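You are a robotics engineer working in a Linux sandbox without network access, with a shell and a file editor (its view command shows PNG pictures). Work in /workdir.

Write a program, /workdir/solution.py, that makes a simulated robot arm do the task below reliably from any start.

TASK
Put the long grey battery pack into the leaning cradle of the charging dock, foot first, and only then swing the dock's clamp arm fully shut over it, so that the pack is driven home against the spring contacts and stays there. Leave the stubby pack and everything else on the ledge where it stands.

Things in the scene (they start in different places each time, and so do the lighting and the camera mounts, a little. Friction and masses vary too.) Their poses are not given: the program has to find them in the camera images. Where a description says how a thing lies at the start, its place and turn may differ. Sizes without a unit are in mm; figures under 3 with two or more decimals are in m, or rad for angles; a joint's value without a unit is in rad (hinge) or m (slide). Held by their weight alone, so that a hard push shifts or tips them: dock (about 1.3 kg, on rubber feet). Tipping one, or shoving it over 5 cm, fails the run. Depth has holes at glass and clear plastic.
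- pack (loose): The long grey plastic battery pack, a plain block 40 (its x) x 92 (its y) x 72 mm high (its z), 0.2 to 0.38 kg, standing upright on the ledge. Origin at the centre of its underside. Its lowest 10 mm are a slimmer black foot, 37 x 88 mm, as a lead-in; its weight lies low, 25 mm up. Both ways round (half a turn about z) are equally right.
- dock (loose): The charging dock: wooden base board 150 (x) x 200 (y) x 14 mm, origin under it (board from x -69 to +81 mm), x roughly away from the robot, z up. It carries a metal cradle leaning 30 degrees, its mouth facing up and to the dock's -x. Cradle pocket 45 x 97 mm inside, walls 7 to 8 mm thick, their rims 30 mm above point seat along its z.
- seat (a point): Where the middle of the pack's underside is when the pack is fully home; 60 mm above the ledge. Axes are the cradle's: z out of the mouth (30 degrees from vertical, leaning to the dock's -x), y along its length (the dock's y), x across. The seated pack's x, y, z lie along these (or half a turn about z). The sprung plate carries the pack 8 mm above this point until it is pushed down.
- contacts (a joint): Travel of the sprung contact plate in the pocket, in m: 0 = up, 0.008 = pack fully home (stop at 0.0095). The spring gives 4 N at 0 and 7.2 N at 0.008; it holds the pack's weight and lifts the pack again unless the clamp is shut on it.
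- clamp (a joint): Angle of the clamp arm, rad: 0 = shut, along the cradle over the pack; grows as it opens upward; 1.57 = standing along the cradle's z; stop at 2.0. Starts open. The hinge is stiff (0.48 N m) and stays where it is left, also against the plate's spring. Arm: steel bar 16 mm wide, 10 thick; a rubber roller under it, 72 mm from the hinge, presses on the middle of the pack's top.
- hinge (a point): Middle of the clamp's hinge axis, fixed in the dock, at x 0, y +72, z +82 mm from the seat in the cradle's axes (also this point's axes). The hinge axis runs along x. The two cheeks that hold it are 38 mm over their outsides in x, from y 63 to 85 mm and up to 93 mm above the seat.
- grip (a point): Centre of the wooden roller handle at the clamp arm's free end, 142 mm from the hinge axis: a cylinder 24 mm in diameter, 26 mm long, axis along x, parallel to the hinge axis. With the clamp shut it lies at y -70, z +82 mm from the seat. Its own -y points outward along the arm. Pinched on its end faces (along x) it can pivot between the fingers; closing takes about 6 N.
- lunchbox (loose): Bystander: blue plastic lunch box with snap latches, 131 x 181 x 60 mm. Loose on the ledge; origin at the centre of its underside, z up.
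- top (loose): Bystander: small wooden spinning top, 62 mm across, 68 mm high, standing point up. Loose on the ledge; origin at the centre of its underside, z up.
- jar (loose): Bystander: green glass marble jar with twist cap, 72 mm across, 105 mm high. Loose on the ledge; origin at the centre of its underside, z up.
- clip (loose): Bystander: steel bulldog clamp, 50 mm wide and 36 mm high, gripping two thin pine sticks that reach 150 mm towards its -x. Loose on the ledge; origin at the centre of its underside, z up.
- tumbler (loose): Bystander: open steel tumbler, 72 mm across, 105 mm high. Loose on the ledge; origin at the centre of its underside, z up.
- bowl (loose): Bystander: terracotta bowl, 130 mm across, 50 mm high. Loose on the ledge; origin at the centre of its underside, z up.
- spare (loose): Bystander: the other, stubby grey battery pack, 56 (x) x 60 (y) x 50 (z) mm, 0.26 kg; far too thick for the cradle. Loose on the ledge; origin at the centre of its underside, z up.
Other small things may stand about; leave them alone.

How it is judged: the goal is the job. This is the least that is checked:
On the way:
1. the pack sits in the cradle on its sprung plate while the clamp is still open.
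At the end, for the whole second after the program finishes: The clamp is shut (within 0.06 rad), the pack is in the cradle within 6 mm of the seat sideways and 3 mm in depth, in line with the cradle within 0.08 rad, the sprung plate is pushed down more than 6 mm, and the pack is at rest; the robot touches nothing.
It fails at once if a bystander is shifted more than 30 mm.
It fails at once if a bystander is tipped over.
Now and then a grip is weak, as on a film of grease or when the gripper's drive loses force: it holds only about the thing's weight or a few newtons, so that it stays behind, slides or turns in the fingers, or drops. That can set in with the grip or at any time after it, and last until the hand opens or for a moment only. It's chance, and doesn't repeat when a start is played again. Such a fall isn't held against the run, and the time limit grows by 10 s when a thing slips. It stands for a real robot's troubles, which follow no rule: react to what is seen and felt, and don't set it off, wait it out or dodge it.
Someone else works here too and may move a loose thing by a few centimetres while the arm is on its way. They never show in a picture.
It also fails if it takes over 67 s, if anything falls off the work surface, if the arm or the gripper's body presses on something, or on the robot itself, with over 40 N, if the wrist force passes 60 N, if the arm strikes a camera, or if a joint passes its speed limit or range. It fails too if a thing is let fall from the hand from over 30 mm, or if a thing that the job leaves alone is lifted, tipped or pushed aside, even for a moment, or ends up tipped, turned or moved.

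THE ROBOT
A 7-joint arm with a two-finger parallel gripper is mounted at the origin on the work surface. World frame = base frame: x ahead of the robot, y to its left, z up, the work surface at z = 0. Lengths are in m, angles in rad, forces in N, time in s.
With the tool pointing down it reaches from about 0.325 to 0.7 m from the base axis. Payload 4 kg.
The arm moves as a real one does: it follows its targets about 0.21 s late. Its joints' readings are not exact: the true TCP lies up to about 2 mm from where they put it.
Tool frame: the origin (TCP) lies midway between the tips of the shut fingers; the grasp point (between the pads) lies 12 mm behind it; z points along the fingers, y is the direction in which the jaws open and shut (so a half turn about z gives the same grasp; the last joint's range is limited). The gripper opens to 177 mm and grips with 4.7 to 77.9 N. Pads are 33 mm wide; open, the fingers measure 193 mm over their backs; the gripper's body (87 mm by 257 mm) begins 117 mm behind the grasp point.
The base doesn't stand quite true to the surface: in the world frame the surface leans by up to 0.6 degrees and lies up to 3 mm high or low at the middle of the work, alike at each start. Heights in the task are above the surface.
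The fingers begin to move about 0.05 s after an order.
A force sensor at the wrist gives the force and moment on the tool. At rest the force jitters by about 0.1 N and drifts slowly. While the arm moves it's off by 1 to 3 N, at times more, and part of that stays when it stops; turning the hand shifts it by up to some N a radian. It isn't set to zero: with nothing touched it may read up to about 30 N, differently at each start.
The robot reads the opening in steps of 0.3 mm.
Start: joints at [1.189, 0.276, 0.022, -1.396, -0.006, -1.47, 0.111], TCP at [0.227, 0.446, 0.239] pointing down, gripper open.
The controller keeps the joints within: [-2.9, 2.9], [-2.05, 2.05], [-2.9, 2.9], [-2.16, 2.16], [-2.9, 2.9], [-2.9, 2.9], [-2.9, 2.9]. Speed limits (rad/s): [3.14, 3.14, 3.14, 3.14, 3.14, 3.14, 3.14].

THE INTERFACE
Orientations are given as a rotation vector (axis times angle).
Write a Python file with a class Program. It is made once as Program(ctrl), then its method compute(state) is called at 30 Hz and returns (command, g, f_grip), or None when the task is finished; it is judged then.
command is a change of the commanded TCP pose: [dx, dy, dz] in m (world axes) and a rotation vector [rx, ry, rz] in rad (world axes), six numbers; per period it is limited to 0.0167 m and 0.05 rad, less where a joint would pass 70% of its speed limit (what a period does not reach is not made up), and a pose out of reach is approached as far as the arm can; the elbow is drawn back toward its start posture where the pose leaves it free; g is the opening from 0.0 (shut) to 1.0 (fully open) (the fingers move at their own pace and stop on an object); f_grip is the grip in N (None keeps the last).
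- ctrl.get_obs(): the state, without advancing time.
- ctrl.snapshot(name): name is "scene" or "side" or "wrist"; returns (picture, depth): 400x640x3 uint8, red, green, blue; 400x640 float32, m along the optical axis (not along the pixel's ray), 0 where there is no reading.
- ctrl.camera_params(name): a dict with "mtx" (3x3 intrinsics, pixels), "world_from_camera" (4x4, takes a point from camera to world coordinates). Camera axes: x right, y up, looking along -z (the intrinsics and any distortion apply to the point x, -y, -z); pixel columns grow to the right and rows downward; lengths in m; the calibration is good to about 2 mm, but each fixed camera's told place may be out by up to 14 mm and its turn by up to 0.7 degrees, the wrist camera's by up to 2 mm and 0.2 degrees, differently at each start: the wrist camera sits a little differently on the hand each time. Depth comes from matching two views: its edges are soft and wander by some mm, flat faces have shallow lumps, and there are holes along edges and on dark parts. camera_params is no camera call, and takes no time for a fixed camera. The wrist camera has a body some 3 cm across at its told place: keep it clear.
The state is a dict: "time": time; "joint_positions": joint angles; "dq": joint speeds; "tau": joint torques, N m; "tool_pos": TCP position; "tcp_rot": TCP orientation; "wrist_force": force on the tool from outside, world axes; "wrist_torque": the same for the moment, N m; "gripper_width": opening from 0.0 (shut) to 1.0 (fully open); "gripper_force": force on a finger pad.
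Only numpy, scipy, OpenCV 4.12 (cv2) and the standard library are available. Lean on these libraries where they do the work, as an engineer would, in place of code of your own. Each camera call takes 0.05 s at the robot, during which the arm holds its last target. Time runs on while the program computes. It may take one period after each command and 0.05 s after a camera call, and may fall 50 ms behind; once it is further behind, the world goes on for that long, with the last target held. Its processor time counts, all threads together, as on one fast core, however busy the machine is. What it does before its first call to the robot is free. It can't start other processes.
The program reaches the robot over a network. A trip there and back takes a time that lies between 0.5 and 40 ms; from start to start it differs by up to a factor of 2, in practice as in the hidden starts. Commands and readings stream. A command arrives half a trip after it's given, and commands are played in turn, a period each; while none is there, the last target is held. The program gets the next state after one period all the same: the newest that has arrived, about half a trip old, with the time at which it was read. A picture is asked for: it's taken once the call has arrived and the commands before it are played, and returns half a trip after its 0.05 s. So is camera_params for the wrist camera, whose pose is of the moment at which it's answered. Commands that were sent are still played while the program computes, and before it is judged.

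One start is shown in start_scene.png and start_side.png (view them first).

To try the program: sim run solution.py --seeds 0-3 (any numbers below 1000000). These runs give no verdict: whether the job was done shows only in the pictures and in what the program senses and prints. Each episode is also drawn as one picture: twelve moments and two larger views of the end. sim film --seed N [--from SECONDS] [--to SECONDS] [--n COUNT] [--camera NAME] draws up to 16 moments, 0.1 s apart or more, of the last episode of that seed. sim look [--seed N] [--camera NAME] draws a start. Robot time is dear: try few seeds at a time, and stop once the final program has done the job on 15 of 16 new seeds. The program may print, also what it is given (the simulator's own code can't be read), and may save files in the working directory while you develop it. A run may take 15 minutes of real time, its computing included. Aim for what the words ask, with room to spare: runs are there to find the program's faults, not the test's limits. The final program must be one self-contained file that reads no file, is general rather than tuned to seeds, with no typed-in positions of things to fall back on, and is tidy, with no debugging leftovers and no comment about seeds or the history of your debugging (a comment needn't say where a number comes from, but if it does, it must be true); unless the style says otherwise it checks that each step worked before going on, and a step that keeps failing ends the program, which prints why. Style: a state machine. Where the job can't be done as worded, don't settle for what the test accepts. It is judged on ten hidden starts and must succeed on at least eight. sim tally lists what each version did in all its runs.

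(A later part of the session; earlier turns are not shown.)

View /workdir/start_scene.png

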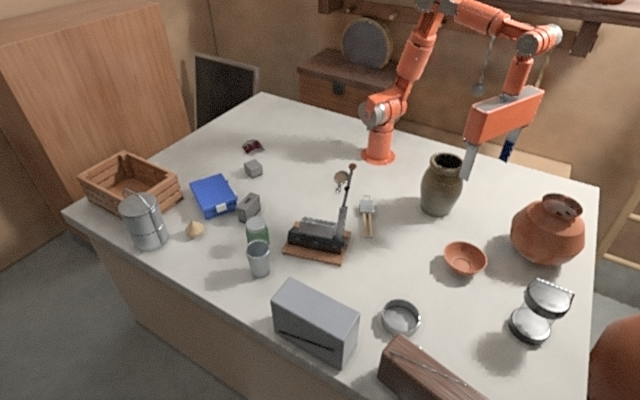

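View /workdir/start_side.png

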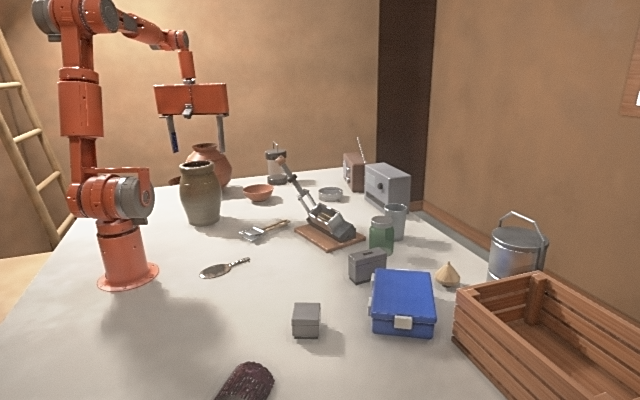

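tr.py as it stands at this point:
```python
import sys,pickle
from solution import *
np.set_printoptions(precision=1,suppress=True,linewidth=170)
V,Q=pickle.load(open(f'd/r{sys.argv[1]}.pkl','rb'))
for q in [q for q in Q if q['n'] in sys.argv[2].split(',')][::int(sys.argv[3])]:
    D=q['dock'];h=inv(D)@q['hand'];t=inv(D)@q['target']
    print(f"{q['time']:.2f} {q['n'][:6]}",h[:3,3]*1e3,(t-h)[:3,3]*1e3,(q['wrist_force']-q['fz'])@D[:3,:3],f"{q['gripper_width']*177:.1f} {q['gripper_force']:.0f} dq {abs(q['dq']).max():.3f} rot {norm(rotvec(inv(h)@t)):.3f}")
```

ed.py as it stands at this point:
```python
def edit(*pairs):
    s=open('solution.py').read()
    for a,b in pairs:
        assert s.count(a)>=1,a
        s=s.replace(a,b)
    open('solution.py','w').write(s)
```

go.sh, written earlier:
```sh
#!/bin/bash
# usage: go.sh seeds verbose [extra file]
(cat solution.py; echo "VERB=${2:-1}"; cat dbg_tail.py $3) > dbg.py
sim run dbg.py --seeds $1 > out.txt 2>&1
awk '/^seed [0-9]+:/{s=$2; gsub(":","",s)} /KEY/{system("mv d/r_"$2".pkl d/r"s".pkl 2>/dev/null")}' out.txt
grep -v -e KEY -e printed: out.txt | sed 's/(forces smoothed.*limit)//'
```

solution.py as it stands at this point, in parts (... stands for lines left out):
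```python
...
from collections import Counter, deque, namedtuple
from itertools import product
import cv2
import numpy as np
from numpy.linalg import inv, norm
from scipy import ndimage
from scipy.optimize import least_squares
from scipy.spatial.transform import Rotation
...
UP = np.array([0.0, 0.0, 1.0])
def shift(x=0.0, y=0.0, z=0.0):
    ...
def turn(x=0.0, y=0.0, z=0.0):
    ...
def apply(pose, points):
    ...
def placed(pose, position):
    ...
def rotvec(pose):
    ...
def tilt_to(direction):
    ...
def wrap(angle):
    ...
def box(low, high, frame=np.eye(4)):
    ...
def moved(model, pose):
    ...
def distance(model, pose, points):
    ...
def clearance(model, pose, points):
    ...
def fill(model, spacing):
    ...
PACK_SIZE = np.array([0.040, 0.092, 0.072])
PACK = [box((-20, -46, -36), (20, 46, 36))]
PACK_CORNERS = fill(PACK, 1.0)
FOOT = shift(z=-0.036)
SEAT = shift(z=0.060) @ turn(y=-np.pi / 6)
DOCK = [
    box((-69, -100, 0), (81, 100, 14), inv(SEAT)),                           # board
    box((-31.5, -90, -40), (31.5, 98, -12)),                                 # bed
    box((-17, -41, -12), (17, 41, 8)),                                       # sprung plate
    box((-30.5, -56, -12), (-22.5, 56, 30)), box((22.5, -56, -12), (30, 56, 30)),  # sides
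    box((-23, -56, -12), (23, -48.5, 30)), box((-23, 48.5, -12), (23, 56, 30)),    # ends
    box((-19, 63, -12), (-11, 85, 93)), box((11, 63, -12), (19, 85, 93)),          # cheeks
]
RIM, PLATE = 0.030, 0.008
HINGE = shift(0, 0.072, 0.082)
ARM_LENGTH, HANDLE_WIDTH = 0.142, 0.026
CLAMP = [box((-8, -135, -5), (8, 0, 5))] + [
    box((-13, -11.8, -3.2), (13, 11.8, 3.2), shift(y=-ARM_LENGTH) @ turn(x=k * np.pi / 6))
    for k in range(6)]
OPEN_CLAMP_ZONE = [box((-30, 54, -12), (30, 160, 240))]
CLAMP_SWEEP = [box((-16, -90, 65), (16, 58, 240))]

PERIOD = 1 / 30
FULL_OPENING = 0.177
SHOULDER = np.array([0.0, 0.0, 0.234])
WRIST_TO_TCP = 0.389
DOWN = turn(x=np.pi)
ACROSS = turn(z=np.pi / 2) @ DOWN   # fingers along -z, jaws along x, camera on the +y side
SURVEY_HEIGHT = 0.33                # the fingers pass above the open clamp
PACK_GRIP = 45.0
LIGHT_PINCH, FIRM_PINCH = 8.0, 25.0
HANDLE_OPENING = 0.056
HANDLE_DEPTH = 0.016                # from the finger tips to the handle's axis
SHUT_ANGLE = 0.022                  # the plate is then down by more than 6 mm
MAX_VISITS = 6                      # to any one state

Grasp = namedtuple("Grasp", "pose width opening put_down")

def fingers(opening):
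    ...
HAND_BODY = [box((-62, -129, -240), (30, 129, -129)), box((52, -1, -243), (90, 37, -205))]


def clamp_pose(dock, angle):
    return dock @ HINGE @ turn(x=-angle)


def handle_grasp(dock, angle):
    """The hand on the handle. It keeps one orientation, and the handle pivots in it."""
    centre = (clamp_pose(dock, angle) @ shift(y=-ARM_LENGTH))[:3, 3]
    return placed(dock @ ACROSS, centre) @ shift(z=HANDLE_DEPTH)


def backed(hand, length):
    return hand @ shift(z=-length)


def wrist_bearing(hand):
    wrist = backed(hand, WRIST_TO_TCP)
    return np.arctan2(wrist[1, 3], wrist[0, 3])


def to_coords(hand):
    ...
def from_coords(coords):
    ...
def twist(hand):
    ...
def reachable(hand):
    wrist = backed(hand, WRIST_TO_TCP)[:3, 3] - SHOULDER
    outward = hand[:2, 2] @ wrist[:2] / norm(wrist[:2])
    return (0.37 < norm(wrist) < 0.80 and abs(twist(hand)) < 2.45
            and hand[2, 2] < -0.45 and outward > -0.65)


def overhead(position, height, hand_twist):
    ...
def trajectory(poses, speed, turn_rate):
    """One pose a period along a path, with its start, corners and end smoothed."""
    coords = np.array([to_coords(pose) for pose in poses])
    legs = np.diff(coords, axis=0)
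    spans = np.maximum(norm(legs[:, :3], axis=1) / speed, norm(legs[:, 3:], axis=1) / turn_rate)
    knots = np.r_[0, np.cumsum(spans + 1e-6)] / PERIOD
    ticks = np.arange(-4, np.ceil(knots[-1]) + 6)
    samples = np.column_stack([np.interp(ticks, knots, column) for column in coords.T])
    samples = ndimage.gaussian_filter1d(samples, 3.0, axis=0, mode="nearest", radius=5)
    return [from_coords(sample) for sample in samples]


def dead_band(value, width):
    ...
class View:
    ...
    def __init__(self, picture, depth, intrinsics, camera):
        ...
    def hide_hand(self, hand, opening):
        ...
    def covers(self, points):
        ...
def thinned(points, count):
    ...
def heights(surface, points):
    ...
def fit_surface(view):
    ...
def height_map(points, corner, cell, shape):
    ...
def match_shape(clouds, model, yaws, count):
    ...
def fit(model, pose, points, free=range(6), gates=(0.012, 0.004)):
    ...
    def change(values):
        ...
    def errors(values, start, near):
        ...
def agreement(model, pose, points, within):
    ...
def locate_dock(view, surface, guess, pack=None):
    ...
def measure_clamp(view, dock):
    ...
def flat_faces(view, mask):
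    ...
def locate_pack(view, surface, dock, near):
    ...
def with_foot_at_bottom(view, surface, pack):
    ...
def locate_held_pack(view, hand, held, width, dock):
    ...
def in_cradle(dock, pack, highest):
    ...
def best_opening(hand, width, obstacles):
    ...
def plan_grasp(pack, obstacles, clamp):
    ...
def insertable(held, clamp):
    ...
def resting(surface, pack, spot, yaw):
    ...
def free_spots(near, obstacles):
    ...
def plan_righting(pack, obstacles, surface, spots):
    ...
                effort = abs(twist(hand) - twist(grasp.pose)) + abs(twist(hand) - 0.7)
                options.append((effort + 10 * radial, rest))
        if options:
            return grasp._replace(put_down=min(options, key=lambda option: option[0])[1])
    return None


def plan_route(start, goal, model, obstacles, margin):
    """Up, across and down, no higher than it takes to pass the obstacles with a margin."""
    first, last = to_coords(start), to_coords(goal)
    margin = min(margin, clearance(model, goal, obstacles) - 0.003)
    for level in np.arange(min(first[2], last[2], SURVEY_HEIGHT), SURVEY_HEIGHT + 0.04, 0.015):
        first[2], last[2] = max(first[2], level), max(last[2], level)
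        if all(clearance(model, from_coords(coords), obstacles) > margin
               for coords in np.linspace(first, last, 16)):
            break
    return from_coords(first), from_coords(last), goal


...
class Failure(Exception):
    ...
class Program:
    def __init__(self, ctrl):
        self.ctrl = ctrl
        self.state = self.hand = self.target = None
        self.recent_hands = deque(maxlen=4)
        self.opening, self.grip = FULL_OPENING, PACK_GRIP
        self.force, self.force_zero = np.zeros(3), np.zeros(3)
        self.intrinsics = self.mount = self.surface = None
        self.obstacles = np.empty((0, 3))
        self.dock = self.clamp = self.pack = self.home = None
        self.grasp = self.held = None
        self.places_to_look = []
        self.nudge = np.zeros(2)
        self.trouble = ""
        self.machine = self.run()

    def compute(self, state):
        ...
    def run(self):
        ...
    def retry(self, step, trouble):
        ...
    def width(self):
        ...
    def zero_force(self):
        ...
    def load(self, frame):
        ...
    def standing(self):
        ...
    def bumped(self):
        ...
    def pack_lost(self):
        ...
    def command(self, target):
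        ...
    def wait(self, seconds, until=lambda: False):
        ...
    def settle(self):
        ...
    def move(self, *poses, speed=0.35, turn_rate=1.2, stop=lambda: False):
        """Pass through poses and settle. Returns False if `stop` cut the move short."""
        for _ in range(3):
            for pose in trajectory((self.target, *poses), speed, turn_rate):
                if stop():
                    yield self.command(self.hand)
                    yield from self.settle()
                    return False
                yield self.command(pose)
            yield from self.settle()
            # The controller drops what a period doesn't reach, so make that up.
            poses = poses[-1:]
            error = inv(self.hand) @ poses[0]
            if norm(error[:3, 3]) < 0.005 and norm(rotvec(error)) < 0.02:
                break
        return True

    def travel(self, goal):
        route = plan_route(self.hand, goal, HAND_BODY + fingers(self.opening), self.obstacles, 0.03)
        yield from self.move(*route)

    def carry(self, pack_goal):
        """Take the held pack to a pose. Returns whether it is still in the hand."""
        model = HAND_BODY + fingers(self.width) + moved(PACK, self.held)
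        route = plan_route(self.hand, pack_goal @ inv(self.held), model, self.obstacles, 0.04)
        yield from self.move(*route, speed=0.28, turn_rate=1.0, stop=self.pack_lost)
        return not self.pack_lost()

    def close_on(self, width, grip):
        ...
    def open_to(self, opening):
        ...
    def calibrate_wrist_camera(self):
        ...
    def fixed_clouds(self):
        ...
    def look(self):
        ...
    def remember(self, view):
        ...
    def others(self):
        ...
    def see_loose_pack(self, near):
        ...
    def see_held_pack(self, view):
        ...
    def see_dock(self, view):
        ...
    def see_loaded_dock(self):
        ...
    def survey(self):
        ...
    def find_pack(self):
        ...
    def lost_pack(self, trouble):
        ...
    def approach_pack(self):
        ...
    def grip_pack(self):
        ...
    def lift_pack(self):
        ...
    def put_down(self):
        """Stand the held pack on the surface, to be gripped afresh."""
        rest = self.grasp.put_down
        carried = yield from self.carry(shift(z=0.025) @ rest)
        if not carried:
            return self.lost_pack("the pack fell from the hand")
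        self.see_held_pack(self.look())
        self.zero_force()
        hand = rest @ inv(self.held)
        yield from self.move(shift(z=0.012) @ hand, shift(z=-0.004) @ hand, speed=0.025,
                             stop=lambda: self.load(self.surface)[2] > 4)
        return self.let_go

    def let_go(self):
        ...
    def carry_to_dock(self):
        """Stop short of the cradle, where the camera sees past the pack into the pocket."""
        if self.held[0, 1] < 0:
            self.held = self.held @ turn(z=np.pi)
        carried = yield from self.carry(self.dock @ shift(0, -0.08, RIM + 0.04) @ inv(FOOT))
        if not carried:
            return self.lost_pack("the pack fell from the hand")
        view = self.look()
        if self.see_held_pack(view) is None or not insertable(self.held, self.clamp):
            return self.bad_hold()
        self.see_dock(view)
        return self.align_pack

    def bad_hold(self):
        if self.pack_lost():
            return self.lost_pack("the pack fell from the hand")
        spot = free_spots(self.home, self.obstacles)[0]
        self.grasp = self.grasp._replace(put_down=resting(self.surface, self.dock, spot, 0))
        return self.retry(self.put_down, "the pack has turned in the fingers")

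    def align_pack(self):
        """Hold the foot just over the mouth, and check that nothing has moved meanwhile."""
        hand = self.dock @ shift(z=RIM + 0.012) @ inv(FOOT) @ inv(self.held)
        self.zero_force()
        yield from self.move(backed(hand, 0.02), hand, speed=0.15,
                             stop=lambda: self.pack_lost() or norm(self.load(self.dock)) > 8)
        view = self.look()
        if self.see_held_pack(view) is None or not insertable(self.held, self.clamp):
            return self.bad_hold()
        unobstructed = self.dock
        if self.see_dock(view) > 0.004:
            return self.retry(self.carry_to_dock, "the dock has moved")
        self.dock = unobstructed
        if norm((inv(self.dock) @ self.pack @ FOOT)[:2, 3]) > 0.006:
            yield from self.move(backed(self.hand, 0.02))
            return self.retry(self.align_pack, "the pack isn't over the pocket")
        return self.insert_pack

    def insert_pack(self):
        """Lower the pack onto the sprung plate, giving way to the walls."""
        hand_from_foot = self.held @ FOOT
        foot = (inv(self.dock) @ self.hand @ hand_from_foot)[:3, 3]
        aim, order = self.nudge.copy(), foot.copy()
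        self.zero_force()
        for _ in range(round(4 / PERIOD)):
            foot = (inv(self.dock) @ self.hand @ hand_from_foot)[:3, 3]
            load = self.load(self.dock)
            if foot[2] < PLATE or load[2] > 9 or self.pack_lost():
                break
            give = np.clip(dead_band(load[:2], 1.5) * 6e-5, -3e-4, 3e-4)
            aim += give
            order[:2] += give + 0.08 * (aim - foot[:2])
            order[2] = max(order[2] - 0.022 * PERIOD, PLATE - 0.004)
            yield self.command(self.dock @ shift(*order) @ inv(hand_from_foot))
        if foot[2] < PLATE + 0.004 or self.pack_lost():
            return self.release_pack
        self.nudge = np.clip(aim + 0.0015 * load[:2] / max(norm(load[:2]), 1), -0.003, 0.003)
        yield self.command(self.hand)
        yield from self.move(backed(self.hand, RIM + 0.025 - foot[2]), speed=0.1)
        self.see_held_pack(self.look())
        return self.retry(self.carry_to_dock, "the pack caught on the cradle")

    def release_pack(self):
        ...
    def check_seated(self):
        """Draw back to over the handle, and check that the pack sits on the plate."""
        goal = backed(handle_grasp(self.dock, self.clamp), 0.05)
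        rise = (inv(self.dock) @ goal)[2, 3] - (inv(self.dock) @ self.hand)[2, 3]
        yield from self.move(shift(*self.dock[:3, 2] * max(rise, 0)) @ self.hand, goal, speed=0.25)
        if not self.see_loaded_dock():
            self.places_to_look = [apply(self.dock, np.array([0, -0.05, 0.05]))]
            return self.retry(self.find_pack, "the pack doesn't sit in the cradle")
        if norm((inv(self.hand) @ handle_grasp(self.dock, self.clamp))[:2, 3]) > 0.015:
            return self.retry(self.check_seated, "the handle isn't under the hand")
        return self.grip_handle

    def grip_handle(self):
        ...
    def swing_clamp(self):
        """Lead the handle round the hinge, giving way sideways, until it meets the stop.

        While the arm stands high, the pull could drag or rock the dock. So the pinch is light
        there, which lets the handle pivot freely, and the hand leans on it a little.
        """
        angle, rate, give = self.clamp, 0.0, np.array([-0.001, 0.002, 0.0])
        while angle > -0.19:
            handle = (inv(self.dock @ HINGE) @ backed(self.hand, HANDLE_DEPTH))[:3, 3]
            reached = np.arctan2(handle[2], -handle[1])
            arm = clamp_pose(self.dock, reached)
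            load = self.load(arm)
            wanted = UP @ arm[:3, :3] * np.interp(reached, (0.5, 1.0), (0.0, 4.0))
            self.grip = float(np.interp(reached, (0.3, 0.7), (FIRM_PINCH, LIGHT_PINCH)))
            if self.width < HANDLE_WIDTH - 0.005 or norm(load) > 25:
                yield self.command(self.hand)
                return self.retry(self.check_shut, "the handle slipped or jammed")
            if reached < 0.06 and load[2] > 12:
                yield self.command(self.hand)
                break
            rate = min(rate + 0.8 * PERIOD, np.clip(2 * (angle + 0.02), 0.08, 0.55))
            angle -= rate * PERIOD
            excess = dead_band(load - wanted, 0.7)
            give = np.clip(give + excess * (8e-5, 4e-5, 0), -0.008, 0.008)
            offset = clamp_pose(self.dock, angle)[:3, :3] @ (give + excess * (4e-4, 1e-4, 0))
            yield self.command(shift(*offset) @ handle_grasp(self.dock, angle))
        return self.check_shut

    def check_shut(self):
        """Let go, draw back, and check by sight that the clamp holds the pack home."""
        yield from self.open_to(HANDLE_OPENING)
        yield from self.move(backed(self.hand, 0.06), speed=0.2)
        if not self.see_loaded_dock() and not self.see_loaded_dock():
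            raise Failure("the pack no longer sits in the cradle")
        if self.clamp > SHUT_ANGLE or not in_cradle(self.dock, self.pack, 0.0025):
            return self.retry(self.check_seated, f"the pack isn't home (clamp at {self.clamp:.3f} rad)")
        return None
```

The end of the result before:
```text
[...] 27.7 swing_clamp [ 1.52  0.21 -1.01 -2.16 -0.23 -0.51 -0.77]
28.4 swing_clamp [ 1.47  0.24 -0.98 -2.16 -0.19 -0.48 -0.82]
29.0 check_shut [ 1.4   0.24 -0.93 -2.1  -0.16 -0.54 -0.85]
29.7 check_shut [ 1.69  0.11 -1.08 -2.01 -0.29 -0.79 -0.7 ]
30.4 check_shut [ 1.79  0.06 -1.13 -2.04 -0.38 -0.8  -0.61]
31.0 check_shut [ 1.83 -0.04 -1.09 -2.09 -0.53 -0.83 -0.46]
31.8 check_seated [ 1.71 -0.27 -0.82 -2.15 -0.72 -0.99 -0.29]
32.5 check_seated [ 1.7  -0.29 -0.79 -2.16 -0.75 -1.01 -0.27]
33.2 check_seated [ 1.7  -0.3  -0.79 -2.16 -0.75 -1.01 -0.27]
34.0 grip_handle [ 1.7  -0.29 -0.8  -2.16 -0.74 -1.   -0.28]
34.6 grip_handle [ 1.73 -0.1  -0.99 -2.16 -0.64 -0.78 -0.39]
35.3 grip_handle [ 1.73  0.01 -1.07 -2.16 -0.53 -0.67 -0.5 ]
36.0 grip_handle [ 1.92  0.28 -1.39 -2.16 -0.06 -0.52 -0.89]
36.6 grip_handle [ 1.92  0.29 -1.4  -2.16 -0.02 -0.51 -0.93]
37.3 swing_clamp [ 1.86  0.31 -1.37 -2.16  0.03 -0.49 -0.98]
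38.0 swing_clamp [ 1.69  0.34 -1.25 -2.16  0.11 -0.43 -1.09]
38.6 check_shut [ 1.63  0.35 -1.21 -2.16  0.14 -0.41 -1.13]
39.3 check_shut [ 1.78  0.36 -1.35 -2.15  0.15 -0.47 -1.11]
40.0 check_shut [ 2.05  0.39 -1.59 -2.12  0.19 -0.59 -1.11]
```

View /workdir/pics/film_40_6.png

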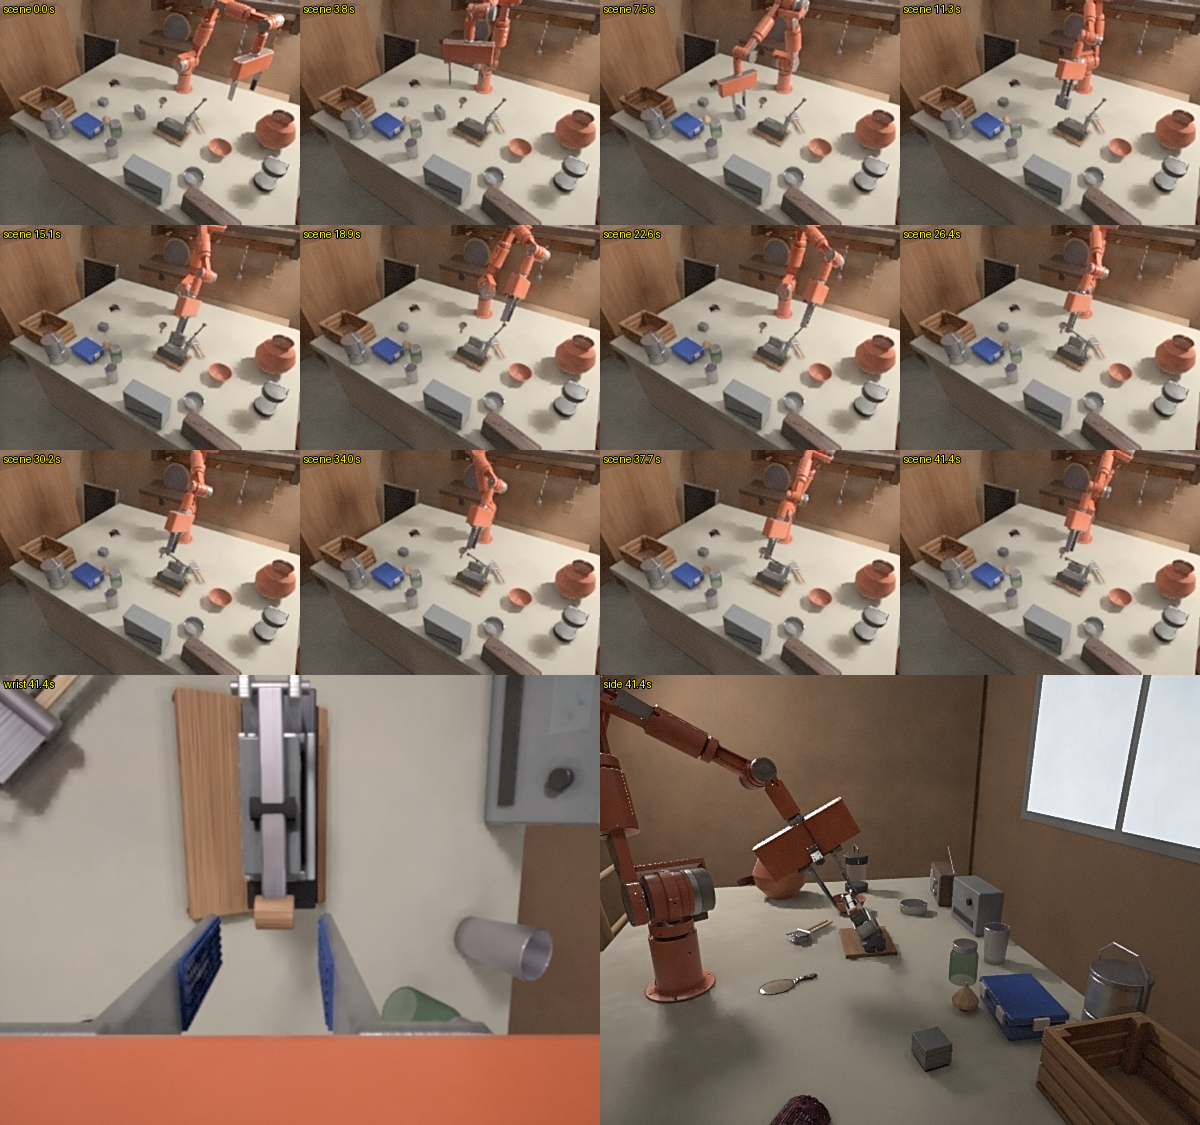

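```bash
cd /workdir; python3 tr.py 6 align_pack,release_pack,check_seated,check_shut 3 | head -90; python3 -c "
from solution import *
np.set_printoptions(precision=3,suppress=True,linewidth=170)
for x,y,a in ((.485,.15,-3),(.51,.005,-14),(.5,0,0),(.5,0,18),(.49,.15,18),(.55,.1,10)):
  D=shift(x,y)@turn(z=np.radians(a))@SEAT;print(x,y,a)
  for p in ((0,-.08,.11),(0,0,.048),(0,0,.1),(0,0,.26),(0,-.07,.066),(0,-.03,.17),(0,.11,.2)):
    print('  ',p,np.array([norm(backed(D@shift(*p)@turn(x=-l)@ACROSS,.389)[:3,3]-SHOULDER) for l in (-.8,-.6,-.3,0,.3,.6,.8)]))
"
```

```text
13.43 align_ [ 16.6 -71.5 111.3] [-0.   0.2 -0. ] [ 0.1 -0.1  0. ] 39.9 45 dq 0.014 rot 0.000
13.57 align_ [ 16.8 -71.6 111.2] [-0.9  3.  -0.3] [-0.   0.2  0. ] 39.9 45 dq 0.006 rot 0.001
13.68 align_ [ 17.1 -71.3 111.1] [-3.1 10.9 -1.3] [ 0.2 -0.3  0.2] 39.9 45 dq 0.052 rot 0.003
13.78 align_ [ 17.2 -69.8 110.5] [-6.3 22.4 -2.4] [ 1.5 -1.5  0.9] 39.9 45 dq 0.168 rot 0.007
13.88 align_ [ 14.8 -62.3 109.4] [-7.2 29.4 -3.3] [ 0.9 -1.1  0.6] 39.9 45 dq 0.320 rot 0.010
13.97 align_ [ 11.3 -52.  107.6] [-7.  33.3 -3.7] [-0.7  0.6 -0.1] 39.9 45 dq 0.432 rot 0.013
14.07 align_ [  7.  -41.4 105.1] [-5.4 34.2 -5.9] [-1.6 -0.5  0.5] 39.9 45 dq 0.403 rot 0.019
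14.18 align_ [  3.6 -26.2 103. ] [ -3.3  24.8 -11.7] [ 1.4 -0.1  0.7] 39.9 45 dq 0.441 rot 0.016
14.28 align_ [-0.1 -9.8 99.3] [  0.1   9.8 -14.9] [0.9 1.7 0.9] 39.9 45 dq 0.433 rot 0.015
14.38 align_ [-2.3 -4.  92.8] [  2.3   4.  -11.1] [-0.5 -0.3  0.6] 39.9 45 dq 0.361 rot 0.015
14.47 align_ [-3.  -0.7 87. ] [ 3.   0.7 -5.4] [ 0.1  0.8 -0.3] 39.9 45 dq 0.233 rot 0.013
14.57 align_ [-2.4 -0.4 83.6] [ 2.4  0.3 -1.9] [-0.1 -0.   0. ] 39.9 45 dq 0.124 rot 0.009
14.68 align_ [-1.1 -0.5 82.2] [ 1.1  0.4 -0.5] [ 0.5 -0.   0.1] 39.9 45 dq 0.065 rot 0.004
14.78 align_ [-0.3 -0.7 81.6] [0.3 0.6 0. ] [-0.  -0.   0.3] 39.9 45 dq 0.025 rot 0.002
16.74 releas [-0.3  0.1 46.5] [-0.3 -0.5 -2.8] [-0.3 -0.7  4.5] 39.9 45 dq 0.092 rot 0.001
16.84 releas [ 0.5  0.7 45.1] [-1.1 -1.1 -1.4] [1.9 0.3 3.1] 49.3 0 dq 0.048 rot 0.003
16.94 releas [ 0.4  0.4 44.3] [-1.  -0.8 -0.6] [1.8 0.1 3.2] 65.7 0 dq 0.021 rot 0.003
17.04 releas [ 0.4  0.3 44. ] [-1.  -0.7 -0.3] [ 1.6 -0.1  3.1] 69.5 0 dq 0.008 rot 0.002
17.14 check_ [ 0.3  0.3 43.9] [-0.9 -0.7  2.4] [1.8 0.2 3.1] 69.8 0 dq 0.002 rot 0.002
17.24 check_ [ 0.2  0.4 43.9] [-0.8 -0.8 13.2] [1.8 0.2 3.3] 70.1 0 dq 0.014 rot 0.002
17.34 check_ [-0.9 -1.1 46.5] [ 0.5  0.8 30.8] [0.7 0.2 2.2] 70.1 0 dq 0.334 rot 0.003
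17.44 check_ [-2.6 -2.5 56.2] [ 2.3  2.3 45.8] [ 1.  -0.1  1.3] 70.1 0 dq 0.768 rot 0.006
17.54 check_ [-2.4 -1.7 74. ] [ 2.2  1.6 53.1] [ 2.1 -0.3  1.5] 70.1 0 dq 1.314 rot 0.005
17.64 check_ [-2.2 -0.2 96.1] [ 2.1  0.2 56. ] [1.2 0.  3.3] 70.1 0 dq 1.812 rot 0.002
17.74 check_ [ -2.7   1.4 115.3] [ 2.7 -1.4 61.8] [2.4 0.1 4.1] 70.1 0 dq 2.016 rot 0.004
17.84 check_ [ -3.   -1.1 130.3] [ 3.1  1.2 71.8] [1.4 0.3 3.2] 70.1 0 dq 1.838 rot 0.004
17.94 check_ [ -3.2  -4.  147.8] [ 3.4  5.9 77.5] [ 1.4 -1.1  2. ] 70.1 0 dq 1.370 rot 0.012
18.04 check_ [ -1.1  -4.5 170.6] [ 1.4 15.4 70.7] [2.8 0.3 2.8] 70.1 0 dq 1.002 rot 0.015
18.14 check_ [ -0.2  -0.9 192.8] [ 0.5 30.6 54.9] [ 2.9 -1.6  3.1] 70.1 0 dq 0.608 rot 0.011
18.24 check_ [  0.1   8.9 210.1] [ 0.1 45.  38.3] [ 0.3 -1.2  2.9] 70.1 0 dq 0.403 rot 0.005
18.34 check_ [  0.2  25.4 220.5] [-0.1 53.5 27.9] [ 0.6 -1.7  3.5] 70.1 0 dq 0.675 rot 0.001
18.44 check_ [ -1.2  46.9 225.3] [ 1.3 54.9 23.1] [ 2.  -0.4  3.2] 70.1 0 dq 0.999 rot 0.001
18.54 check_ [ -1.5  70.  227.6] [ 1.6 47.  20.8] [1.1 1.  2.8] 70.1 0 dq 1.054 rot 0.002
18.64 check_ [ -1.7  91.5 228.4] [ 1.7 31.2 20. ] [2.  0.4 3.3] 70.1 0 dq 0.862 rot 0.002
18.74 check_ [ -1.9 107.2 228.6] [ 1.9 16.  19.8] [2.3 0.6 3.2] 70.1 0 dq 0.580 rot 0.002
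18.84 check_ [ -2.  115.9 228.4] [ 2.   7.3 20. ] [1.8 1.2 3.8] 70.1 0 dq 0.347 rot 0.002
18.94 check_ [ -2.  119.8 228.4] [ 2.   3.4 20. ] [1.4 0.6 3.4] 70.1 0 dq 0.215 rot 0.003
19.04 check_ [ -1.3 121.7 228.8] [ 1.3  1.6 19.6] [1.7 0.6 3.2] 70.1 0 dq 0.163 rot 0.002
19.14 check_ [ -0.8 122.5 229.1] [ 0.8  0.7 19.3] [1.5 0.2 3.1] 70.1 0 dq 0.155 rot 0.001
19.24 check_ [ -0.2 123.3 229.6] [ 0.2 -0.1 18.8] [ 1.7 -0.1  2.9] 70.1 0 dq 0.152 rot 0.001
19.34 check_ [  0.5 124.2 230.2] [-0.5 -1.  18.2] [1.9 0.1 2.8] 70.1 0 dq 0.151 rot 0.002
19.44 check_ [  1.2 125.  230.7] [-1.2 -1.7 17.7] [2.  0.2 3.4] 70.1 0 dq 0.148 rot 0.004
19.54 check_ [  0.8 124.5 230.4] [0.1 0.2 2.6] [2.  0.  3.2] 70.1 0 dq 0.144 rot 0.000
19.64 check_ [  0.5 123.8 230.6] [0.1 0.3 8.7] [1.8 0.4 3. ] 70.1 0 dq 0.150 rot 0.001
19.74 check_ [  0.4 122.3 232.4] [-0.3  1.2 13.4] [2.1 0.2 3. ] 70.1 0 dq 0.171 rot 0.003
19.84 check_ [ -0.5 119.2 235.5] [ 0.5  4.1 12.9] [ 1.6 -0.   2. ] 70.1 0 dq 0.216 rot 0.008
19.94 check_ [ -0.5 119.2 240.5] [0.5 4.  7.9] [1.6 0.2 3. ] 70.1 0 dq 0.169 rot 0.008
20.04 check_ [ -1.5 121.1 244.5] [1.5 2.1 3.9] [2.2 0.5 3.9] 70.1 0 dq 0.144 rot 0.005
20.14 check_ [ -2.1 122.2 246.5] [2.1 1.  1.9] [2.1 0.3 3.3] 70.1 0 dq 0.149 rot 0.004
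20.24 check_ [ -1.9 122.9 247.6] [1.9 0.3 0.9] [ 2.  -0.   3.3] 70.1 0 dq 0.160 rot 0.004
20.34 check_ [ -1.2 123.4 248.3] [ 1.2 -0.2  0.2] [1.5 0.3 3.1] 70.1 0 dq 0.169 rot 0.003
20.44 check_ [ -0.4 123.8 248.7] [ 0.4 -0.6 -0.3] [2.3 0.6 3.5] 70.1 0 dq 0.181 rot 0.001
28.47 check_ [ -1.  -72.   55.8] [-0.6 -0.4  0.6] [-3.4 -0.5  5.3] 26.7 2 dq 0.328 rot 0.007
28.57 check_ [  4.3 -70.1  56.2] [-5.9 -2.3  0.2] [-0.2 -0.  -0.1] 41.4 0 dq 0.266 rot 0.014
28.67 check_ [  7.5 -68.3  57. ] [-9.1 -4.1 -0.6] [ 0.4 -0.3 -0.3] 54.0 0 dq 0.117 rot 0.019
28.77 check_ [  9.3 -66.8  57.6] [-10.8  -5.6  -1. ] [ 0.   0.1 -0.2] 55.7 0 dq 0.053 rot 0.020
28.87 check_ [ 10.3 -65.8  58. ] [-10.9  -6.1   2.3] [ 0.3 -0.  -0.4] 56.0 0 dq 0.030 rot 0.019
28.97 check_ [ 10.5 -65.2  58.7] [-8.5 -5.4 12.6] [-0.1 -0.5 -0.5] 56.0 0 dq 0.095 rot 0.017
29.07 check_ [ 11.  -63.7  62.7] [-4.9 -4.8 25.8] [-0.8  0.3 -1.9] 56.0 0 dq 0.302 rot 0.013
29.17 check_ [ 13.6 -62.4  72.5] [-3.6 -4.1 32.5] [ 0.3 -0.1 -2.3] 56.0 0 dq 0.565 rot 0.011
29.27 check_ [ 14.6 -61.   86.1] [-2.3 -4.3 28.4] [-4.6 -1.1 -3.4] 56.0 2 dq 0.717 rot 0.018
29.37 check_ [ 15.8 -59.   99.8] [-2.8 -6.  17.5] [-6.  -1.7 -3.8] 56.0 3 dq 0.663 rot 0.023
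29.47 check_ [ 18.6 -56.9 109.7] [-5.6 -8.1  7.8] [-4.2 -0.9 -3.6] 56.0 2 dq 0.400 rot 0.025
29.57 check_ [ 20.4 -55.9 115. ] [-7.4 -9.1  2.5] [-5.1  0.6 -4.1] 56.0 2 dq 0.185 rot 0.025
29.67 check_ [ 22.9 -55.5 117.5] [-9.9 -9.5 -0. ] [-5.   1.9 -4.7] 56.0 2 dq 0.076 rot 0.022
29.77 check_ [ 24.3 -55.8 118.7] [-11.3  -9.2  -1.2] [-5.2  1.  -4.3] 56.0 2 dq 0.033 rot 0.021
29.87 check_ [ 25.  -56.6 119.1] [-12.   -8.4  -1.6] [-5.1  0.6 -4.1] 56.0 2 dq 0.017 rot 0.020
29.97 check_ [ 25.5 -56.7 119.3] [-12.5  -8.2  -1.8] [-4.9  1.3 -4.2] 56.0 2 dq 0.012 rot 0.020
30.07 check_ [ 25.9 -56.7 119.4] [-1.8 -1.  -0.3] [-5.1  1.2 -4.4] 56.0 2 dq 0.010 rot 0.002
30.17 check_ [ 26.7 -56.6 119.8] [-7.1 -4.1 -1.3] [-5.9  0.2 -4.8] 56.0 2 dq 0.120 rot 0.007
30.27 check_ [ 27.1 -56.8 120.5] [-12.1  -6.9  -2.7] [-3.9  2.2 -4.4] 56.0 2 dq 0.444 rot 0.008
30.37 check_ [ 24.7 -58.9 120.8] [-11.6  -6.   -3.3] [-1.7 -0.8 -0.1] 56.0 0 dq 0.792 rot 0.004
30.47 check_ [ 22.7 -61.2 120.7] [-9.8 -3.8 -3.2] [-0.8 -0.1  0.9] 56.0 0 dq 0.623 rot 0.004
30.57 check_ [ 21.8 -63.2 119.3] [-8.8 -1.8 -1.9] [0.6 1.2 1.6] 56.0 1 dq 0.293 rot 0.014
30.67 check_ [ 20.7 -63.4 118.8] [-7.7 -1.6 -1.3] [1.5 1.2 2.5] 56.0 1 dq 0.167 rot 0.014
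30.77 check_ [ 16.2 -67.1 117.9] [-3.2  2.1 -0.4] [-0.7 -1.  -0.9] 56.0 0 dq 0.113 rot 0.006
30.87 check_ [ 15.4 -67.8 117.6] [-2.4  2.9 -0.1] [-0.2 -0.2 -0.1] 56.0 0 dq 0.055 rot 0.006
30.97 check_ [ 14.7 -66.9 117.6] [-1.7  1.9 -0.1] [-0.  -0.4 -0.1] 56.0 0 dq 0.023 rot 0.004
31.07 check_ [ 14.3 -66.4 117.7] [-1.3  1.4 -0.2] [ 0.1 -0.1 -0.1] 56.0 0 dq 0.012 rot 0.003
31.29 check_ [ 11.1 -63.1 119.3] [ 0.3 -0.5  2.5] [-0.  -0.  -0.4] 56.0 0 dq 0.018 rot 0.002
31.39 check_ [ 11.2 -62.4 119.8] [-1.1 -1.5 10.7] [-0.  -0.2 -0.5] 56.0 0 dq 0.192 rot 0.008
31.49 check_ [ 10.2 -62.1 122.5] [-4.1 -2.9 18.4] [ 0.  -0.1 -0.6] 56.0 0 dq 0.650 rot 0.033
31.59 check_ [  7.  -62.1 128.1] [-5.1 -4.  18.1] [-1.  -0.8 -0.9] 56.0 0 dq 0.891 rot 0.055
31.69 check_ [  4.7 -61.6 136. ] [-4.7 -5.  10.8] [-0.9  0.3  0.2] 56.0 0 dq 0.695 rot 0.052
31.79 check_ [  6.6 -60.  143. ] [-6.6 -6.6  3.8] [-1.   0.2  1.3] 56.0 0 dq 0.356 rot 0.034
31.89 check_ [  8.8 -59.9 146.9] [-8.8 -6.7 -0.1] [ 0.2 -0.5  0.5] 56.0 0 dq 0.164 rot 0.023
31.99 check_ [  9.9 -60.3 148.6] [-9.9 -6.3 -1.8] [-0.1 -0.1  0.1] 56.0 0 dq 0.073 rot 0.018
32.09 check_ [ 10.4 -60.7 149.2] [-10.4  -5.9  -2.5] [ 0.4  0.  -0. ] 56.0 0 dq 0.028 rot 0.015
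32.19 check_ [ 10.6 -61.  149.5] [-0.9 -0.3 -0.3] [-0.  -0.   0.1] 56.0 0 dq 0.012 rot 0.001
32.29 check_ [ 10.7 -61.2 149.6] [-4.3 -1.9 -1.2] [-0.  -0.3  0. ] 56.0 0 dq 0.005 rot 0.005
0.485 0.15 -3
   (0, -0.08, 0.11) [0.374 0.351 0.339 0.357 0.398 0.455 0.496]
   (0, 0, 0.048) [0.349 0.329 0.333 0.373 0.437 0.512 0.563]
   (0, 0, 0.1) [0.342 0.33  0.341 0.383 0.444 0.513 0.559]
   (0, 0, 0.26) [0.37  0.381 0.411 0.452 0.499 0.547 0.577]
   (0, -0.07, 0.066) [0.373 0.345 0.329 0.349 0.396 0.46  0.506]
   (0, -0.03, 0.17) [0.356 0.349 0.361 0.395 0.444 0.5   0.537]
   (0, 0.11, 0.2) [0.336 0.357 0.41  0.477 0.547 0.615 0.657]
0.51 0.005 -14
   (0, -0.08, 0.11) [0.412 0.383 0.357 0.359 0.387 0.435 0.473]
   (0, 0, 0.048) [0.381 0.354 0.341 0.366 0.419 0.488 0.537]
   (0, 0, 0.1) [0.373 0.353 0.349 0.375 0.425 0.487 0.532]
   (0, 0, 0.26) [0.396 0.397 0.413 0.442 0.479 0.52  0.547]
   (0, -0.07, 0.066) [0.41  0.377 0.348 0.35  0.384 0.44  0.483]
   (0, -0.03, 0.17) [0.388 0.373 0.37  0.389 0.427 0.475 0.51 ]
   (0, 0.11, 0.2) [0.351 0.363 0.402 0.458 0.521 0.584 0.624]
0.5 0 0
   (0, -0.08, 0.11) [0.499 0.459 0.405 0.368 0.357 0.374 0.4  ]
   (0, 0, 0.048) [0.452 0.411 0.365 0.348 0.365 0.411 0.452]
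   (0, 0, 0.1) [0.446 0.41  0.371 0.357 0.371 0.41  0.446]
   (0, 0, 0.26) [0.463 0.448 0.432 0.426 0.432 0.448 0.463]
   (0, -0.07, 0.066) [0.496 0.451 0.394 0.357 0.351 0.377 0.409]
   (0, -0.03, 0.17) [0.466 0.436 0.401 0.382 0.383 0.405 0.428]
   (0, 0.11, 0.2) [0.391 0.382 0.386 0.409 0.447 0.493 0.525]
0.5 0 18
   (0, -0.08, 0.11) [0.608 0.56  0.486 0.416 0.358 0.328 0.328]
   (0, 0, 0.048) [0.546 0.496 0.423 0.363 0.329 0.332 0.355]
   (0, 0, 0.1) [0.542 0.497 0.43  0.373 0.338 0.333 0.348]
   (0, 0, 0.26) [0.56  0.532 0.487 0.444 0.408 0.383 0.376]
   (0, -0.07, 0.066) [0.601 0.55  0.472 0.4   0.346 0.325 0.333]
   (0, -0.03, 0.17) [0.568 0.529 0.468 0.411 0.366 0.342 0.342]
   (0, 0.11, 0.2) [0.466 0.439 0.406 0.384 0.38  0.392 0.409]
0.49 0.15 18
   (0, -0.08, 0.11) [0.513 0.472 0.418 0.379 0.365 0.381 0.405]
   (0, 0, 0.048) [0.467 0.425 0.378 0.358 0.372 0.416 0.456]
   (0, 0, 0.1) [0.46  0.424 0.383 0.366 0.378 0.415 0.449]
   (0, 0, 0.26) [0.475 0.458 0.439 0.431 0.435 0.45  0.464]
   (0, -0.07, 0.066) [0.51  0.466 0.407 0.368 0.36  0.384 0.415]
   (0, -0.03, 0.17) [0.479 0.448 0.411 0.39  0.389 0.409 0.431]
   (0, 0.11, 0.2) [0.404 0.393 0.393 0.413 0.448 0.493 0.525]
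0.55 0.1 10
   (0, -0.08, 0.11) [0.536 0.496 0.444 0.41  0.402 0.422 0.448]
   (0, 0, 0.048) [0.496 0.456 0.413 0.397 0.414 0.459 0.5  ]
   (0, 0, 0.1) [0.487 0.452 0.415 0.401 0.416 0.455 0.491]
   (0, 0, 0.26) [0.494 0.477 0.459 0.453 0.461 0.48  0.497]
   (0, -0.07, 0.066) [0.535 0.492 0.437 0.403 0.4   0.428 0.46 ]
   (0, -0.03, 0.17) [0.501 0.471 0.436 0.418 0.422 0.446 0.47 ]
   (0, 0.11, 0.2) [0.432 0.421 0.422 0.442 0.479 0.526 0.56 ]
```

```bash
cd /workdir; python3 - <<'E'
from ed import edit
edit(
("WRIST_TO_TCP = 0.389\n","WRIST_TO_TCP = 0.389\nMIN_STRETCH = 0.41                  # shoulder to wrist; nearer, the elbow meets its limit\n"),
("HANDLE_OPENING = 0.056","HANDLE_OPENING = 0.076"),
("def handle_grasp(dock, angle):","def handle_grasp(dock, angle, lean):"),
("It keeps one orientation, and the handle pivots in it.","It leans towards the hinge, and the handle pivots in it."),
("placed(dock @ ACROSS, centre)","placed(dock @ turn(x=-lean) @ ACROSS, centre)"),
("def wrist_bearing(hand):",'''def stretch(hand):
    return norm(backed(hand, WRIST_TO_TCP)[:3, 3] - SHOULDER)


def eased(hand, pivot, limit):
    """The hand turned towards upright about a pivot's y axis, as far as the elbow needs."""
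    angle = np.clip((MIN_STRETCH - stretch(hand)) / WRIST_TO_TCP, 0, limit)
    return pivot @ turn(y=angle) @ inv(pivot) @ hand


def wrist_bearing(hand):'''),
("(0.37 < norm(wrist) < 0.80","(0.37 < stretch(hand) < 0.80"),
("""    knots = np.r_""","""    cramped = np.array([stretch(pose) < MIN_STRETCH - 0.02 for pose in poses])
    spans[cramped[:-1] | cramped[1:]] *= 1.7
    knots = np.r_"""),
("def plan_route(",'''def plan_lean(dock, clamp, obstacles):
    """The least lean of the hand that keeps the elbow off its limit throughout the swing."""
    options = [(0.0, 0.0)]
    for lean in np.arange(0, 0.61, 0.15):
        hands = [handle_grasp(dock, angle, lean) for angle in np.linspace(0, clamp, 6)]
        if all(clearance(HAND_BODY, hand, obstacles) > 0.015 for hand in hands):
            options.append((min(MIN_STRETCH, *map(stretch, hands)) - 0.01 * lean, lean))
    return max(options)[1]


def plan_route('''),
("self.grasp = self.held = None","self.grasp = self.held = self.lean = None"),
("""        carried = yield from self.carry(self.dock @ shift(0, -0.08, RIM + 0.04) @ inv(FOOT))
""","""        foot = self.dock @ shift(0, -0.08, RIM + 0.04)
        carried = yield from self.carry(eased(foot @ inv(self.held @ FOOT), foot, 0.2))
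"""),
("def carry(self, pack_goal):\n        \"\"\"Take the held pack to a pose.","def carry(self, goal):\n        \"\"\"Travel with the pack."),
("pack_goal @ inv(self.held), model","goal, model"),
("self.carry(shift(z=0.025) @ rest)","self.carry(shift(z=0.025) @ rest @ inv(self.held))"),
("""        hand = self.dock @ shift(z=RIM + 0.012) @ inv(FOOT) @ inv(self.held)
""","""        hand = self.dock @ shift(z=RIM + 0.012 - PLATE) @ self.seating_hand()
"""),
("""    def align_pack(self):""",'''    def seating_hand(self):
        """The hand's pose in the dock's frame when the held pack stands on the plate."""
        hand = self.dock @ shift(z=PLATE) @ inv(self.held @ FOOT)
        return inv(self.dock) @ eased(hand, self.dock @ shift(z=RIM - 0.006), 0.1)

    def align_pack(self):'''),
("[:2, 3]) > 0.006:\n            yield","[:2, 3]) > 0.007:\n            yield"),
("""        hand_from_foot = self.held @ FOOT
        foot = (inv(self.dock) @ self.hand @ hand_from_foot)[:3, 3]
        aim, order = self.nudge.copy(), foot.copy()
""","""        seated = self.seating_hand()
        aim, order = self.nudge.copy(), (inv(self.dock) @ self.hand - seated)[:3, 3]
"""),
("            foot = (inv(self.dock) @ self.hand @ hand_from_foot)[:3, 3]\n","            offset = (inv(self.dock) @ self.hand - seated)[:3, 3]\n"),
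("if foot[2] < PLATE or","if offset[2] < 0 or"),
("(aim - foot[:2])","(aim - offset[:2])"),
("PERIOD, PLATE - 0.004)","PERIOD, -0.003)"),
("shift(*order) @ inv(hand_from_foot))\n        if foot[2] < PLATE + 0.004","shift(*order) @ seated)\n        yield self.command(self.hand)\n        if offset[2] < 0.004"),
("        yield self.command(self.hand)\n        yield from self.move(backed(self.hand, RIM + 0.025 - foot[2]), speed=0.1)","        yield from self.move(self.dock @ shift(*offset[:2], 0.05) @ seated, speed=0.1)"),
("""        goal = backed(handle_grasp(self.dock, self.clamp), 0.05)
""","""        around = self.obstacles[abs(apply(inv(self.dock), self.obstacles)[:, 0]) > 0.06]
        self.lean = plan_lean(self.dock, self.clamp, around)
        goal = backed(handle_grasp(self.dock, self.clamp), 0.05)
"""),
("handle_grasp(self.dock, self.clamp)","handle_grasp(self.dock, self.clamp, self.lean)"),
("handle_grasp(self.dock, angle)","handle_grasp(self.dock, angle, self.lean)"),
("load[2] > 12:","load[2] > 11:"),
("0.08, 0.55)","0.065, 0.55)"),
("2 * (angle + 0.02)","2 * (angle + 0.03)"),
("""        yield from self.move(backed(self.hand, 0.06), speed=0.2)
""","""        away = backed(self.hand, 0.06)
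        yield from self.settle()
        yield from self.move(eased(away, placed(self.dock, away[:3, 3]), 0.15), speed=0.2)
"""),
)
E
./go.sh 2,6,11,18 1
```

```text
seed 2: ran (48.9 s, 1.88 s of it while the program computed)
  peaks : {'wrist_N': 4.83, 'joint_speed': 0.4}; upsets: ['pack was moved 19 mm at 6.3 s']
    3.3 survey dock [510.3   8.    1.1  -0.4   0.3 -14. ] clamp 1.822 [0.88, '[ 5.2 -5.3 -1.8  2. ]']
    5.7 find_pack pack [ 488.9 -384.3   39.     0.5    0.6  168.5] None [0.96]
    8.0 s: the pack or a neighbour has moved; going on with approach_pack.
    8.0 approach_pack pack [ 507.8 -396.1   38.7    0.5    0.7  166.9] 0.064 [0.97]
    11.8 approach_pack pack [ 509.8 -390.6   38.8    0.5    0.7  167.1] 0.064 [0.97]
    14.3 grip_pack load [-0.1  0.2  3.5] w 0.0399 []
    15.2 lift_pack held [15.1 -0.   3.5] 0.001 w 0.0399 [0.99]
    19.9 carry_to_dock dock [512.9   4.2   0.9  -0.4   0.3 -14.1] clamp 1.822 [0.99, 0.93, '[ 2.8 -3.1 -1.9 -0.1]']
    21.4 align_pack held [14.7 -0.   3.3] 0.001 w 0.0399 [0.99, 0.84, '[ 0.3  0.7 -0.3  0.3]']
    23.2 insert_pack load [-0.1 -0.6  4.4] w 0.0399 bodyclear 0.071 cam 0.038 []
    23.6 release_pack []
    25.8 s: the pack doesn't sit in the cradle; going on with find_pack.
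    25.8 check_seated dock [511.5   4.6   1.6  -0.4   0.3 -13.7] clamp 1.834 foot [ 1.   6.5 19.7  1.  -6.9 -0.1] [0.88, '[-0.9  0.1  1.4  0.4]', 0.74]
    27.7 s: the pack isn't where it was looked for; going on with find_pack.
    27.7 find_pack pack [483.8  18.4 108.1  -3.8 -36.6 -13. ] 0.064 []
    30.2 find_pack pack [ 498.7 -162.9   31.1   67.2  -69.9   67.3] 0.064 [0.96]
    33.1 s: the pack has gone; going on with find_pack.
    33.1 approach_pack pack [ 498.7 -162.9   31.1   67.2  -69.9   67.3] 0.11599999999999999 []
    36.1 find_pack pack [ 497.6 -163.2   30.5   68.6  -69.1   68.6] 0.11599999999999999 [0.94]
    38.8 s: the pack has gone; going on with find_pack.
    38.8 approach_pack pack [ 497.6 -163.2   30.5   68.6  -69.1   68.6] 0.11599999999999999 []
    41.8 find_pack pack [ 497.9 -163.3   30.6   68.1  -69.4   68.2] 0.11599999999999999 [0.94]
    44.5 s: the pack has gone; going on with find_pack.
    44.5 approach_pack pack [ 497.9 -163.3   30.6   68.1  -69.4   68.2] 0.11599999999999999 []
    47.5 s: the pack isn't where it was looked for; going on with find_pack.
    47.5 find_pack pack [ 497.9 -163.3   30.6   68.1  -69.4   68.2] 0.11599999999999999 []
    Stopped in find_pack: it keeps failing: the pack isn't where it was looked for.
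    qmax [1.19 0.88 0.36 2.16 0.64 1.72 1.89]
seed 6: ran (32.14 s, 2.11 s of it while the program computed)
  peaks : {'wrist_N': 4.82, 'joint_speed': 0.38}
    3.0 survey dock [481.8 156.4   0.8  -0.3   0.5  -4.3] clamp 1.936 [0.88, '[-10.6   3.7   7.1  -3.6]']
    5.0 find_pack pack [ 464.7 -106.    38.6    0.6    0.5  154.1] None [0.97]
    6.5 approach_pack pack [ 466.8 -106.5   38.6    0.6    0.5  155.8] 0.064 [0.98]
    8.8 grip_pack load [-0.5  0.4 -2.5] w 0.0399 []
    9.7 lift_pack held [0.2 0.  3.6] 0.002 w 0.0399 [0.99]
    11.9 carry_to_dock dock [483.4 154.    0.7  -0.3   0.5  -4.3] clamp 1.936 [0.99, 0.93, '[ 1.4 -2.3 -1.  -0. ]']
    13.3 align_pack held [0.2 0.  3.5] 0.002 w 0.0399 [0.99, 0.85, '[ 0.9  0.3 -0.4  0.6]']
    15.2 insert_pack load [0.  0.  4.9] w 0.0399 bodyclear 0.064 cam 0.039 []
    15.5 release_pack []
    17.9 s: the pack doesn't sit in the cradle; going on with find_pack.
    17.9 check_seated dock [482.4 154.1   0.9  -0.3   0.5  -3.7] clamp 1.958 foot [ 3.  12.7 18.2 15.9 -8.3 -2.4] [0.9, '[-0.7  0.1  0.6  0.5]', 0.87]
    19.6 s: the pack isn't where it was looked for; going on with find_pack.
    19.6 find_pack pack [455.3 159.4 105.4  14.7 -38.1  -1.7] 0.064 []
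    22.2 s: the pack isn't where it was looked for; going on with find_pack.
    22.2 find_pack pack [455.3 159.4 105.4  14.7 -38.1  -1.7] 0.064 []
    23.6 find_pack pack [ 483.4 -400.9   33.3   64.3   72.2  -65.2] 0.064 [0.91]
    25.9 s: the pack has gone; going on with find_pack.
    25.9 approach_pack pack [ 483.4 -400.9   33.3   64.3   72.2  -65.2] 0.11599999999999999 []
    28.8 s: the pack isn't where it was looked for; going on with find_pack.
    28.8 find_pack pack [ 483.4 -400.9   33.3   64.3   72.2  -65.2] 0.11599999999999999 []
    30.7 s: the pack isn't where it was looked for; going on with find_pack.
    30.7 find_pack pack [ 483.4 -400.9   33.3   64.3   72.2  -65.2] 0.11599999999999999 []
    Stopped in find_pack: it keeps failing: the pack isn't where it was looked for.
    qmax [1.21 0.75 0.29 2.16 0.59 1.68 2.2 ]
seed 11: ran (30.57 s, 2.14 s of it while the program computed)
  peaks : {'wrist_N': 4.77, 'joint_speed': 0.36}
    3.1 survey dock [498.5 170.6  -3.9  -0.5   0.4  -1.1] clamp 1.603 [0.89, '[ 1.4 12.2 -5.4 -0.7]']
    5.5 find_pack pack [ 505.9 -212.7   34.8   -0.2    0.6   62.6] None [0.96]
    7.3 approach_pack pack [ 506.4 -210.1   35.5   -0.2    0.6   62.7] 0.064 [0.98]
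    9.6 grip_pack load [ 0.1 -0.1  3.2] w 0.0399 []
    10.5 lift_pack held [ 0.2 -0.   4.1] 0.003 w 0.0399 [0.99]
    14.1 carry_to_dock dock [503.  169.6  -2.9  -0.5   0.4  -1. ] clamp 1.603 [0.99, 0.92, '[ 4.4 -0.9 -1.3  0.1]']
    15.5 align_pack held [ 0.2 -0.   4. ] 0.002 w 0.0399 [0.99, 0.87, '[ 0.7  0.4 -0.2  0.5]']
    17.4 insert_pack load [-0.6 -0.6  4.8] w 0.0399 bodyclear 0.037 cam 0.015 []
    17.8 release_pack []
    19.8 s: the pack doesn't sit in the cradle; going on with find_pack.
    19.8 check_seated dock [502.4 167.9  -2.8  -0.5   0.4  -0.6] clamp 1.607 foot [ 0.1 -3.4 25.2 -6.2 -6.  -0.7] [0.87, '[-0.5 -1.8  0.3  0.3]', 0.73]
    21.9 s: the pack isn't where it was looked for; going on with find_pack.
    21.9 find_pack pack [469.6 169.7 108.2  -6.6 -35.6  -2.7] 0.064 []
    25.2 s: the pack isn't where it was looked for; going on with find_pack.
    25.2 find_pack pack [469.6 169.7 108.2  -6.6 -35.6  -2.7] 0.064 []
    26.0 s: the pack isn't where it was looked for; going on with find_pack.
    26.0 find_pack pack [469.6 169.7 108.2  -6.6 -35.6  -2.7] 0.064 []
    27.3 s: the pack isn't where it was looked for; going on with find_pack.
    27.3 find_pack pack [469.6 169.7 108.2  -6.6 -35.6  -2.7] 0.064 [0.65]
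    29.1 find_pack pack [794.  -26.9  55.4  42.4  90.6  88.8] 0.064 [0.52, 0.86]
    Stopped in approach_pack: the pack can't be gripped without touching something else.
    qmax [1.19 0.75 0.3  2.16 0.59 1.68 0.88]
seed 18: ran (30.2 s, 0.96 s of it while the program computed)
  peaks : {'wrist_N': 18.94, 'joint_speed': 0.37}; upsets: ['pack was moved 35 mm at 4.4 s']
    3.1 survey dock [520.4  95.7   1.8  -0.4   0.4 -14.2] clamp 1.915 [0.88, '[-0.5 -9.7  2.3  1.8]']
    5.1 find_pack pack [ 531.7 -110.7   38.6    0.     0.6   79.3] None [0.95]
    6.9 approach_pack pack [ 532.  -108.7   38.5    0.     0.6   79.5] 0.064 [0.98]
    9.1 grip_pack load [-0.5  0.1 -6.7] w 0.0399 []
    10.0 lift_pack held [-0.4  0.   5.3] 0.001 w 0.0399 [0.99]
    13.1 carry_to_dock dock [522.3  93.5   1.5  -0.4   0.4 -14.4] clamp 1.915 [0.99, 0.92, '[ 1.9 -1.8 -1.4 -0.1]']
    14.6 align_pack held [-0.4  0.   5.2] 0.001 w 0.0399 [0.99, 0.85, '[ 0.7  0.8 -0.5  0.4]']
    16.5 insert_pack load [ 0.4 -0.6  3.9] w 0.0399 bodyclear 0.062 cam 0.036 []
    16.8 release_pack []
    19.0 check_seated dock [521.4  94.1   1.8  -0.4   0.4 -14. ] clamp 1.914 foot [-3.5  0.2  8.4 -0.2 -0.3  0.1] [0.89, '[-0.7  0.4  0.8  0.3]', 0.9]
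    21.2 grip_handle load [-0.8 -0.1 -0. ] w 0.0258 []
    26.9 swing_clamp load [-0.4  2.3 15.7] w 0.0258 []
    28.7 check_shut dock [521.6  94.2   2.   -0.4   0.4 -14.2] clamp -0.003 foot [-3.5  0.1  0.3  0.1 -0.2  0.9] [0.86, '[ 0.2  0.2  0.1 -0.2]', 0.91]
    Done: the pack is home and the clamp is shut.
    qmax [1.19 0.53 0.35 2.16 0.72 1.68 0.67]
seed 2 drawn, picture: /workdir/pics/film_44_2.png
seed 6 drawn, picture: /workdir/pics/film_44_6.png
seed 11 drawn, picture: /workdir/pics/film_44_11.png
seed 18 drawn, picture: /workdir/pics/film_44_18.png
4 run
```

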